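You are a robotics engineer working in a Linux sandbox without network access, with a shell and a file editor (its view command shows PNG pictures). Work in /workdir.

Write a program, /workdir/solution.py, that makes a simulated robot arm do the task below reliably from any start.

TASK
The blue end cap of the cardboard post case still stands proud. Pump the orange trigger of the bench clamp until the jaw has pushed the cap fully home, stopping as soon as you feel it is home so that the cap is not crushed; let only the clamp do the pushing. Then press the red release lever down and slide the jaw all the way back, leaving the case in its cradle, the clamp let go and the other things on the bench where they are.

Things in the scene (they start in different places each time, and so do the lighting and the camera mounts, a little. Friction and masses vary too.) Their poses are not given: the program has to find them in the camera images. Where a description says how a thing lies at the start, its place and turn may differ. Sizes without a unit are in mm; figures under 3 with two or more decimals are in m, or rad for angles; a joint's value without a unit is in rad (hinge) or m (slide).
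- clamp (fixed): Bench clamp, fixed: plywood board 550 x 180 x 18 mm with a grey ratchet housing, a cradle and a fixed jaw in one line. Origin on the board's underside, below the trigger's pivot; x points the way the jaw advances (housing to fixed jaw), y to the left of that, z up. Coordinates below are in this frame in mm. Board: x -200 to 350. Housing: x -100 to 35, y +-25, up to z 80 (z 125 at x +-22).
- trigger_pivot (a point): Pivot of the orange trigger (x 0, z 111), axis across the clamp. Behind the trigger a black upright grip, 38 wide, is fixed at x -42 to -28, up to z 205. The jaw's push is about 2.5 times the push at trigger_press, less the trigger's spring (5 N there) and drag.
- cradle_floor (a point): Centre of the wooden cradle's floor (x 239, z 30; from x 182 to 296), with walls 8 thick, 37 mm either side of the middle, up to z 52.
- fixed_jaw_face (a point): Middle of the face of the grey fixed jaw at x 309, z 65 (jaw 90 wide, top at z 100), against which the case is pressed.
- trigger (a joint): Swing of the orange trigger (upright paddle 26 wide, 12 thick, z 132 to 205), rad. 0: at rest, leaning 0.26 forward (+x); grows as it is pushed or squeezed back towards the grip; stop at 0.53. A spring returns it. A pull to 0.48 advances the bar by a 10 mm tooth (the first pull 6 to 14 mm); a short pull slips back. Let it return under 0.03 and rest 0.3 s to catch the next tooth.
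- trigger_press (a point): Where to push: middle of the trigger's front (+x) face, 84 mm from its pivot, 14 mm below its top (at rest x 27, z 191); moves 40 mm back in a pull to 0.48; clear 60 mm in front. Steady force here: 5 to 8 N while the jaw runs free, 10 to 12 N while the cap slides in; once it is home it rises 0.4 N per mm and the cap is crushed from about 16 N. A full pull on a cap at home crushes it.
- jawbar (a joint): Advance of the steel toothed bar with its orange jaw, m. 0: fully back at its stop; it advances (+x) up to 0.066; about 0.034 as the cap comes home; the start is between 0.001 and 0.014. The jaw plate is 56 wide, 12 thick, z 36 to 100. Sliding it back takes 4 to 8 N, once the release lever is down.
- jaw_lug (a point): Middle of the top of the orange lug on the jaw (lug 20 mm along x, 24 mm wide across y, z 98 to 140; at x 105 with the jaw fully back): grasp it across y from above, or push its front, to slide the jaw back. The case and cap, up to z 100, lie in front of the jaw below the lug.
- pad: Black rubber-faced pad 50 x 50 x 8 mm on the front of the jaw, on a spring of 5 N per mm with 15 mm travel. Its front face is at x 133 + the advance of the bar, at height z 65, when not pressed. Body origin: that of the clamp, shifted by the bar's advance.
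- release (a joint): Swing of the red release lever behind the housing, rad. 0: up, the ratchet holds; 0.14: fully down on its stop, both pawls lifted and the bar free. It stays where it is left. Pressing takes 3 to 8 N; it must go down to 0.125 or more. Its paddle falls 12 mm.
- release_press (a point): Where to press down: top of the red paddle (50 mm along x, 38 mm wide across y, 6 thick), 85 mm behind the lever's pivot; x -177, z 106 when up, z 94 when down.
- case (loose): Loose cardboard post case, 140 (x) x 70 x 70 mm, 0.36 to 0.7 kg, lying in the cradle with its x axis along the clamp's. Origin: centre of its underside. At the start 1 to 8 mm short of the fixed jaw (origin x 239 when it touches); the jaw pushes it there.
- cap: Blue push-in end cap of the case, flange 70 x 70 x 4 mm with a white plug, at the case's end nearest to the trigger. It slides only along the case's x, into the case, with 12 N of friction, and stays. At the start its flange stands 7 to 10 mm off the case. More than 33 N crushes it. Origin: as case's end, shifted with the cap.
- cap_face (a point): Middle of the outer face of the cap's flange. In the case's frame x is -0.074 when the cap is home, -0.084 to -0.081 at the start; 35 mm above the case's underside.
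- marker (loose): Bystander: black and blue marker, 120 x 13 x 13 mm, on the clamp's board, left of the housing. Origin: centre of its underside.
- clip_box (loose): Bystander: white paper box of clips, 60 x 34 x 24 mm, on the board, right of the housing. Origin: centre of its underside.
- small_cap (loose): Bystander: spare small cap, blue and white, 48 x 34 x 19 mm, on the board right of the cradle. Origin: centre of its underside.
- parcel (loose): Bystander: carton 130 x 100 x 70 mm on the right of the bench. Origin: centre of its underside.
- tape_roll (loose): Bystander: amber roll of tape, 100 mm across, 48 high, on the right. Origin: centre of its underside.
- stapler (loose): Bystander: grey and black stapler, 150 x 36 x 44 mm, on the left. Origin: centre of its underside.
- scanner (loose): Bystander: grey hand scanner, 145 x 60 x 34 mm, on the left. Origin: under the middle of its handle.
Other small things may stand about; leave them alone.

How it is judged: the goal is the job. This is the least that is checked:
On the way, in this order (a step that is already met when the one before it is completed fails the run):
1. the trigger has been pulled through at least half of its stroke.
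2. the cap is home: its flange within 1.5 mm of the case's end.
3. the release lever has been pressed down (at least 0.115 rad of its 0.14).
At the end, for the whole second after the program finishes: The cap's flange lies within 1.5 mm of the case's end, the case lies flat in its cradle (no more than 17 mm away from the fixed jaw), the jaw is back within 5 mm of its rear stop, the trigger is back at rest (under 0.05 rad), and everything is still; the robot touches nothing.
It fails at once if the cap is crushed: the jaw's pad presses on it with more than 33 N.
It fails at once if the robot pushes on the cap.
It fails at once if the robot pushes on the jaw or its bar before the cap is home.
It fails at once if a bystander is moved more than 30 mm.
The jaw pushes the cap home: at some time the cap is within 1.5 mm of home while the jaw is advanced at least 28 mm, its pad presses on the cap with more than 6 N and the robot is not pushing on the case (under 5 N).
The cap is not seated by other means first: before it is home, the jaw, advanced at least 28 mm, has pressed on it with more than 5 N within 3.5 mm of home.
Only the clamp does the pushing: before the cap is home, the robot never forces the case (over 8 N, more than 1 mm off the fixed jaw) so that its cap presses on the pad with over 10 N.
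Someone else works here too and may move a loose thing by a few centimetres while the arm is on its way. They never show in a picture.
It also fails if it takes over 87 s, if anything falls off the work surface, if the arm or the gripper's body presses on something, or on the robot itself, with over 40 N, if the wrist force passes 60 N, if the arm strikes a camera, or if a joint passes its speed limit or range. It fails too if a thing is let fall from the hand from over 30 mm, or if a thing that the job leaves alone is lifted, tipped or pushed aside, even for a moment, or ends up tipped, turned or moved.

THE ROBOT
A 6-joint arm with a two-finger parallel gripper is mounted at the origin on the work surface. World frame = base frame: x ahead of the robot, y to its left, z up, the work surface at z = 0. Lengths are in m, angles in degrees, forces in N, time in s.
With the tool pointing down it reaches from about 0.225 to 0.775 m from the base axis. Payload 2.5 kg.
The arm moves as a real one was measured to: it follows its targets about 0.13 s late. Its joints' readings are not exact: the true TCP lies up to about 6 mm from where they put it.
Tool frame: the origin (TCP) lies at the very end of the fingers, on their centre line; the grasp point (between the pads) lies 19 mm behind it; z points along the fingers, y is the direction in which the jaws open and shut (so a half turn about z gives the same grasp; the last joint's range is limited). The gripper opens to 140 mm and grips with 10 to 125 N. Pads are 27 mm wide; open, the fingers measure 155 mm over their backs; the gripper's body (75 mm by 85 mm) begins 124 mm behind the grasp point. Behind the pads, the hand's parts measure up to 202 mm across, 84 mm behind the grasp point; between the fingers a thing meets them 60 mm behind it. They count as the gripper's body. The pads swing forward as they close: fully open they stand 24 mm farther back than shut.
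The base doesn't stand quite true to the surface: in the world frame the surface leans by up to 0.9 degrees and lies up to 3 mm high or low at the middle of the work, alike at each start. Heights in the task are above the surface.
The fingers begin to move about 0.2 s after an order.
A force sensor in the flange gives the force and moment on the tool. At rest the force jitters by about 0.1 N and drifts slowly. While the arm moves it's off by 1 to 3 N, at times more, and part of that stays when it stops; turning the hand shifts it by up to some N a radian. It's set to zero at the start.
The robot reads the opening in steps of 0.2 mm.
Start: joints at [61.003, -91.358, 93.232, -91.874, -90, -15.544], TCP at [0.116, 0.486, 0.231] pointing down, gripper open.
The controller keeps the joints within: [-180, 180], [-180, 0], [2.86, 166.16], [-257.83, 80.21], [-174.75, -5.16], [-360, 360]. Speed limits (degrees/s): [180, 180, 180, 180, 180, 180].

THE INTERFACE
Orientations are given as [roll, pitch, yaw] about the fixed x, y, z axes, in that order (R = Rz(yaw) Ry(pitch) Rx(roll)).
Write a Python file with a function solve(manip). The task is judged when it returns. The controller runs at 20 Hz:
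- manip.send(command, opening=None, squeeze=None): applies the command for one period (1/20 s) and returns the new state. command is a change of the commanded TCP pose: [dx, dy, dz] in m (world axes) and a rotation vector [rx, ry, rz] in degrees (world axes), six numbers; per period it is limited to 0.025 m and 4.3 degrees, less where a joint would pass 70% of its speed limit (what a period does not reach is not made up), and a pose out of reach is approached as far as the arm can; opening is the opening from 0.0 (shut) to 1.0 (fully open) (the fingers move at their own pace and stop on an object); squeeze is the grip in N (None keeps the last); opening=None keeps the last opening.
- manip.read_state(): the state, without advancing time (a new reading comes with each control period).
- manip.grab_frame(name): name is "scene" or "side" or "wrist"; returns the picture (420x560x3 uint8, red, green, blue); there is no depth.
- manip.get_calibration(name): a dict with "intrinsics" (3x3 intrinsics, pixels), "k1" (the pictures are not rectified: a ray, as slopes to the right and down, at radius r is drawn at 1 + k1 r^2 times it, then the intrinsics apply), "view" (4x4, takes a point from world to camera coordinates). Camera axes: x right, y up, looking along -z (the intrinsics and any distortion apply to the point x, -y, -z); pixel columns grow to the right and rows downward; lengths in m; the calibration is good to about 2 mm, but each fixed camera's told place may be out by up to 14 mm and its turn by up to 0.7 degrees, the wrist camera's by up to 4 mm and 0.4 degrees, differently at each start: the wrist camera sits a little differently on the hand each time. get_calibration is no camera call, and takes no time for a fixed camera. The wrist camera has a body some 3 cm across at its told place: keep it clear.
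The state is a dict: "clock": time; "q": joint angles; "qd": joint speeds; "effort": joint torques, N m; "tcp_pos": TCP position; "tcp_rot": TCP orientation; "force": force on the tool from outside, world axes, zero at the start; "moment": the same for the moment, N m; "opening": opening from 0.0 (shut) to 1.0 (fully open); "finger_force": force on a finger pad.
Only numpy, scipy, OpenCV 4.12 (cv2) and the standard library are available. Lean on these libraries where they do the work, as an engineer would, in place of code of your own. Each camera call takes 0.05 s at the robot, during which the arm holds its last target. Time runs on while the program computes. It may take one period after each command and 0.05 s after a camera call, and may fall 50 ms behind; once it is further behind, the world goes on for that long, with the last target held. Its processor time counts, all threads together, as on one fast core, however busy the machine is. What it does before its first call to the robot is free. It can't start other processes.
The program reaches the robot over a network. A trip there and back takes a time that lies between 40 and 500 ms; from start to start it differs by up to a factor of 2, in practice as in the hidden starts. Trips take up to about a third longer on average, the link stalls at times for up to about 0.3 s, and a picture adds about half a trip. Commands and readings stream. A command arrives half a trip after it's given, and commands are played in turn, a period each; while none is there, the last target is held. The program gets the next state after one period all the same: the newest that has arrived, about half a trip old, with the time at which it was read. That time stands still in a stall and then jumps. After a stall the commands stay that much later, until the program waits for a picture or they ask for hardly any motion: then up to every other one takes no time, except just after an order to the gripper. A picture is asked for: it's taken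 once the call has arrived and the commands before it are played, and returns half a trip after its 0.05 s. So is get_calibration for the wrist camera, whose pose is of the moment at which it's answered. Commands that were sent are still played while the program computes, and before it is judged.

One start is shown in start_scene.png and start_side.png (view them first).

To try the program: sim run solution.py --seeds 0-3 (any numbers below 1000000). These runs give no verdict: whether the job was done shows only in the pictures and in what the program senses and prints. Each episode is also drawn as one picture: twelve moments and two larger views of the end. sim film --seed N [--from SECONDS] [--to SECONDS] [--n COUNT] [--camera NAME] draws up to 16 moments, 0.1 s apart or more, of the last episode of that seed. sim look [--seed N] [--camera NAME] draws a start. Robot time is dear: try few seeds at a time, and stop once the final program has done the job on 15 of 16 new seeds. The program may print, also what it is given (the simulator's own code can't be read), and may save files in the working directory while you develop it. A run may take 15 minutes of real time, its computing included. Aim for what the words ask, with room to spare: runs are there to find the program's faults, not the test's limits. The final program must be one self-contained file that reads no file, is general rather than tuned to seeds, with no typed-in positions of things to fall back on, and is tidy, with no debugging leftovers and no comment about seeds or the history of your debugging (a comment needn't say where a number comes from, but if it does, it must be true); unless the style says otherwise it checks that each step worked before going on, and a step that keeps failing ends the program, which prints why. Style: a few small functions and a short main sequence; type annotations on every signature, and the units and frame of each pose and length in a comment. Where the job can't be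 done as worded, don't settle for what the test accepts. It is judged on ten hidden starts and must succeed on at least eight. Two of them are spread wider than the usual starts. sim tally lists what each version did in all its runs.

```bash
cd /workdir; ls -la; sim --help; nproc; python3 -V
```

View /workdir/start_scene.png

View /workdir/start_side.png

```text
total 652
drwxr-xr-x  3 agent agent   4096 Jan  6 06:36 .
drwxr-xr-x 23 root  root    4096 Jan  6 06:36 ..
drwxr-xr-x  2 agent agent   4096 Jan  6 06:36 pics
-rw-r--r--  1 agent agent 351180 Jan  1  1970 start_scene.png
-rw-r--r--  1 agent agent 299691 Jan  1  1970 start_side.png
usage: sim [-h] {run,look,film,tally} ...

positional arguments:
  {run,look,film,tally}

options:
  -h, --help            show this help message and exit
4
Python 3.13.15
```

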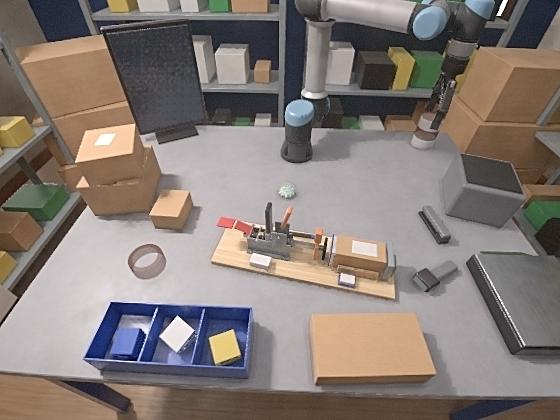

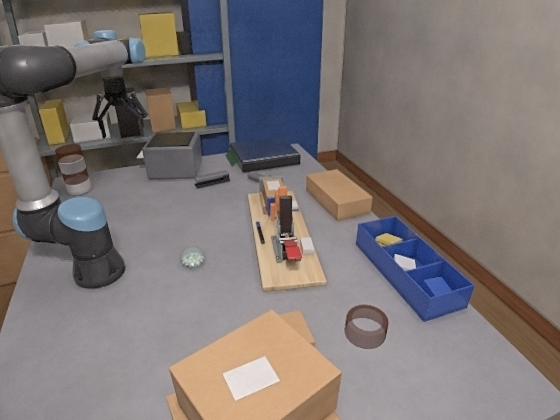

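```bash
cd /workdir; for c in run look film tally; do sim $c --help; done; ls pics; sim tally
```

```bash
cd /workdir; for s in 1 2 3 4 5 6; do sim look --seed $s --camera scene; done; sim look --seed 1 --camera wrist; ls pics
```

```text
usage: sim run [-h] [--seeds SEEDS] [--film] program

positional arguments:
  program

options:
  -h, --help     show this help message and exit
  --seeds SEEDS
  --film
usage: sim look [-h] [--seed SEED] [--camera CAMERA]

options:
  -h, --help       show this help message and exit
  --seed SEED
  --camera CAMERA
usage: sim film [-h] [--seed SEED] [--from START] [--to STOP] [--n N]
                [--camera CAMERA]

options:
  -h, --help       show this help message and exit
  --seed SEED
  --from START
  --to STOP
  --n N
  --camera CAMERA
usage: sim tally [-h] [program]

positional arguments:
  program

options:
  -h, --help  show this help message and exit
no runs yet
```

```text
picture: /workdir/pics/look_1.png
picture: /workdir/pics/look_2.png
picture: /workdir/pics/look_3.png
picture: /workdir/pics/look_4.png
picture: /workdir/pics/look_5.png
picture: /workdir/pics/look_6.png
picture: /workdir/pics/look_7.png
look_1.png
look_2.png
look_3.png
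look_4.png
look_5.png
look_6.png
look_7.png
```

```bash
cd /workdir; python3 -c "
import cv2,numpy as np
ims=[cv2.imread(f'pics/look_{i}.png') for i in range(1,8)]
print([i.shape for i in ims])
cv2.imwrite('m.png',np.vstack([np.hstack(ims[:3]),np.hstack(ims[3:6])]))"
```

View /workdir/m.png

View /workdir/pics/look_7.png

```text
[(420, 560, 3), (420, 560, 3), (420, 560, 3), (420, 560, 3), (420, 560, 3), (420, 560, 3), (420, 560, 3)]
```

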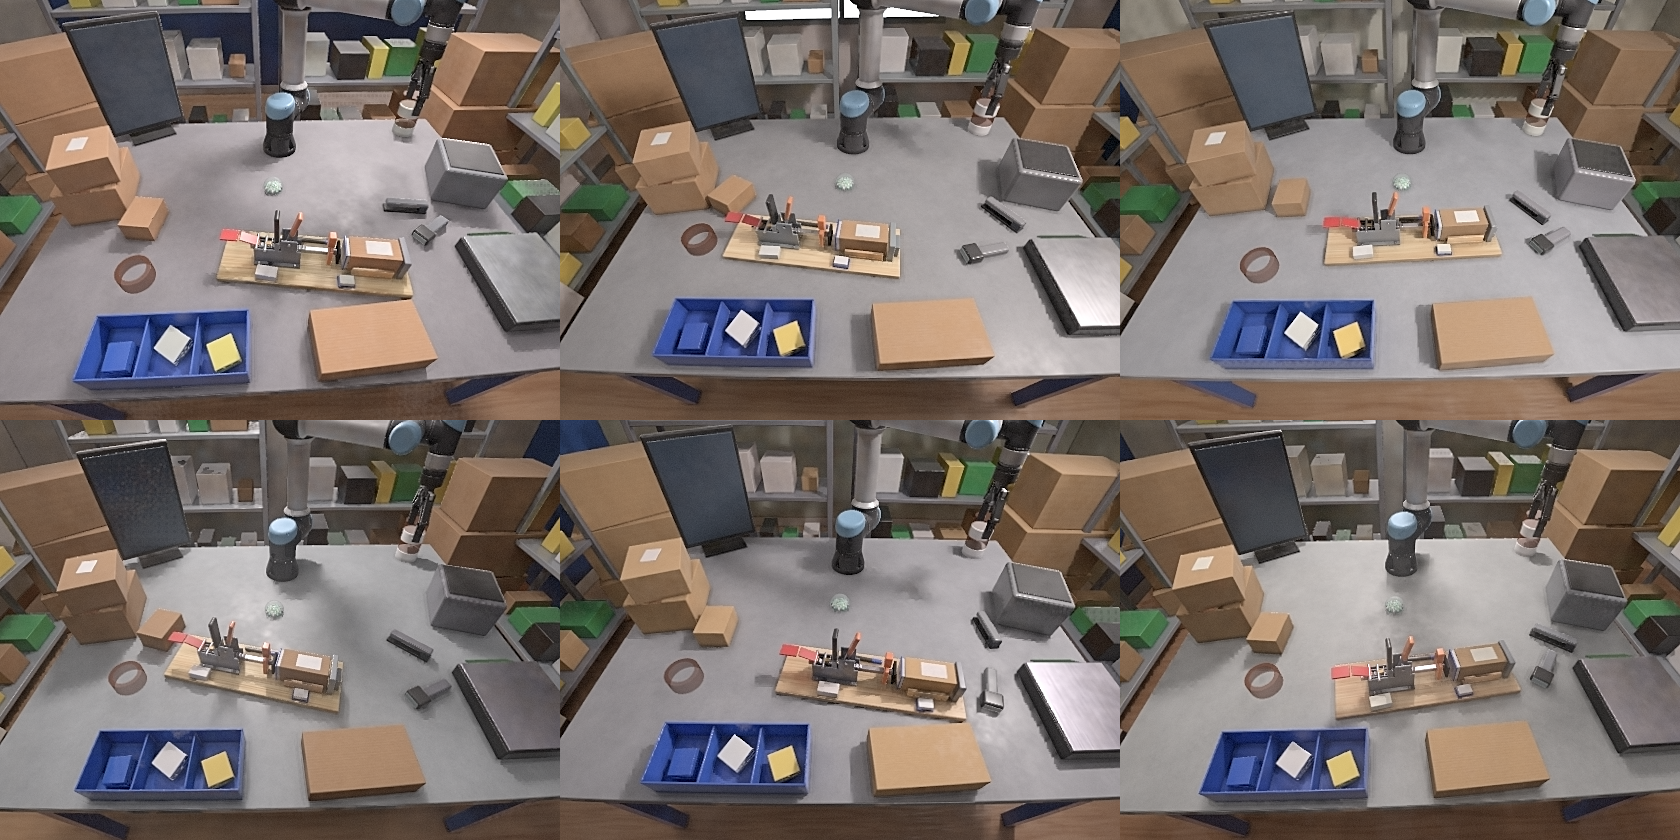

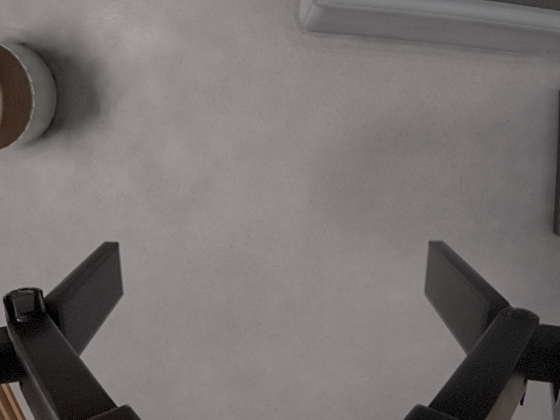

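```bash
cd /workdir; mkdir -p d; cat > probe.py <<'E'
import numpy as np, cv2, pickle, time
from scipy.spatial.transform import Rotation as R
def solve(m):
    s=m.read_state(); print(s)
    out=[]
    def snap(n):
        im=m.grab_frame(n); c=m.get_calibration(n); out.append((n,im,c,m.read_state())); print(n,m.read_state()['clock'])
    for n in ('scene','side','wrist'): snap(n); print(out[-1][2])
    p=np.array(s['tcp_pos']); r=R.from_euler('xyz',s['tcp_rot'],degrees=True)
    def go(P,Rr,T,o=None):
        nonlocal p,r
        n=int(T*20); dp=np.array(P)-p; dr=(Rr*r.inv()).as_rotvec(degrees=True)
        u=np.linspace(0,1,n+1); w=np.diff(u*u*(3-2*u))
        for k in w: st=m.send(list(dp*k)+list(dr*k),opening=o)
        p=np.array(P); r=Rr
        for i in range(20): st=m.send([0]*6)
        print(st['clock'],st['tcp_pos'],st['tcp_rot'],st['q'],st['force'])
    go(p+[0,0,.12],r,1)
    V=out[2][2]['view']; cam=np.linalg.inv(V); print('cam in tool',r.inv().apply(cam[:3,3]-np.array(s['tcp_pos'])), r.inv().as_matrix()@cam[:3,:3])
    off=cam[:3,3]-np.array(s['tcp_pos']); a=np.arctan2(off[1],off[0])
    r2=R.from_euler('z',np.pi/2-a)*r
    for P,o in (([.5,-.05,.35],1),([.5,-.15,.28],1),([.5,.05,.28],1),([.5,-.03,.26],0)):
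        go(P,r2,2.5,o); snap('wrist')
    snap('scene');snap('side')
    pickle.dump(out,open(f'/workdir/d/probe_{int(out[0][1].sum())}.pk','wb'))
E
sim run probe.py --seeds 1; ls d
```

```text
seed 1: ran (20.19 s)
  peaks (forces smoothed over 0.04 s; joint_speed as a share of its limit): {'wrist_N': 0.79, 'joint_speed': 0.38}
  printed:
    {'clock': 0.0, 'q': array([ 61.00281645, -91.35743288,  93.23169242, -91.87447   ,
           -90.00021046, -15.5441158 ]), 'qd': array([-0.00442518,  0.0121892 , -0.02233664, -0.02722376,  0.06441082,
            0.0357917 ]), 'effort': array([  0.17090444, -23.05256336, -23.62080151,  -2.6692413 ,
             0.05972722,   0.06147768]), 'tcp_pos': array([0.11632236, 0.48629449, 0.23119428]), 'tcp_rot': array([ 1.79999741e+02, -1.46362583e-04,  7.65469322e+01]), 'force': array([0., 0., 0.]), 'moment': array([0.00930397, 0.00620229, 0.00350584]), 'finger_force': 0.0, 'opening': 0.9994642857142856}
    scene 0.175
    {'intrinsics': array([[278.67941254,   0.        , 277.58484613],
           [  0.        , 278.67941254, 209.63273402],
           [  0.        ,   0.        ,   1.        ]]), 'k1': -0.03178606586015458, 'view': array([[ 0.05297285,  0.99844428,  0.01740388,  0.00704703],
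           [-0.72348924,  0.02636054,  0.68983219,  0.29248717],
           [ 0.68830023, -0.0491339 ,  0.72376008, -1.26769137],
           [ 0.        ,  0.        ,  0.        ,  1.        ]])}
    side 0.45
    {'intrinsics': array([[386.73173895,   0.        , 272.66619244],
           [  0.        , 386.73173895, 211.95842707],
           [  0.        ,   0.        ,   1.        ]]), 'k1': -0.09445608380182358, 'view': array([[ 0.9531429 , -0.30144981, -0.02542875, -0.51006473],
           [ 0.17270512,  0.47319905,  0.86386087, -0.17279503],
           [-0.24837783, -0.82777453,  0.50308824, -1.11958478],
           [ 0.        ,  0.        ,  0.        ,  1.        ]])}
    wrist 0.8167
    {'intrinsics': array([[467.85999821,   0.        , 275.03619149],
           [  0.        , 467.85999821, 199.67155637],
           [  0.        ,   0.        ,   1.        ]]), 'k1': -0.11623469590773883, 'view': array([[ 9.72445274e-01, -2.33130897e-01, -4.16838566e-04,
             5.84065231e-04],
           [ 2.26478420e-01,  9.45117263e-01, -2.35501347e-01,
            -4.56710458e-01],
           [ 5.52966016e-02,  2.28917767e-01,  9.71873933e-01,
            -5.78307546e-01],
           [ 0.00000000e+00,  0.00000000e+00,  0.00000000e+00,
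             1.00000000e+00]])}
    2.8167 [0.11631397 0.48629978 0.3512067 ] [-1.79999965e+02 -1.65541631e-03  7.65483074e+01] [ 61.003504   -89.37591565  73.52102754 -74.14669745 -89.99952291
     -15.54480335] [-0.19057044  0.18612223 -0.65640532]
    cam in tool [ 8.00447215e-02 -1.00785549e-04 -2.23291860e-01] [[-4.95753961e-04  9.71873345e-01  2.35503620e-01]
     [ 9.99999788e-01  3.82578129e-04  5.26260997e-04]
     [ 4.21360501e-04  2.35503832e-01 -9.71873329e-01]]
    6.3 [ 0.49999198 -0.05000376  0.35001178] [ 1.79998990e+02 -1.21730725e-04  8.99273302e+01] [ -21.17789521  -89.07408148   73.39589356  -74.32271009  -89.99952291
     -111.10522543] [0.60996306 1.22363822 0.03613675]
    wrist 6.7
    10.1833 [ 0.49999998 -0.14999877  0.28001189] [1.79998985e+02 6.24390966e-05 8.99273302e+01] [ -31.57364144  -88.08744816   82.80156872  -84.71501857  -89.99952291
     -121.50097167] [1.09158393 1.59822061 0.2849617 ]
    wrist 10.5833
    14.0833 [0.50000395 0.04999193 0.27998658] [-1.79998817e+02  1.15727140e-05  8.99266427e+01] [ -9.75632534 -90.81495644  85.56070428 -84.7445832  -90.00021046
     -99.68296801] [1.40548711 1.12832727 0.38093299]
    wrist 14.4833
    17.9833 [ 0.50000125 -0.03000722  0.26001681] [1.79997917e+02 9.34545913e-04 8.99252676e+01] [ -18.95092285  -91.21923546   88.88363031  -87.66666795  -90.00021046
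     -108.87619043] [1.11341152 1.68507339 0.00678198]
    wrist 18.3667
    scene 18.6
    side 18.8333
seed 1 drawn, picture: /workdir/pics/film_1_1.png
1 run
probe_84206370.pk
```

```bash
cd /workdir; python3 -c "
import cv2,numpy as np,pickle,glob
o=pickle.load(open(glob.glob('d/probe*')[0],'rb'))
ims=[x[1][...,::-1] for x in o[3:7]]
cv2.imwrite('m.png',cv2.resize(np.vstack([np.hstack(ims[:2]),np.hstack(ims[2:])]),None,fx=1.6,fy=1.6,interpolation=cv2.INTER_CUBIC))
cv2.imwrite('m2.png',np.vstack([cv2.resize(o[0][1][180:320,200:440,::-1],None,fx=5,fy=5,interpolation=cv2.INTER_CUBIC),cv2.resize(o[1][1][160:310,180:420,::-1],None,fx=5,fy=5,interpolation=cv2.INTER_CUBIC)]))"
```

View /workdir/m.png

View /workdir/m2.png

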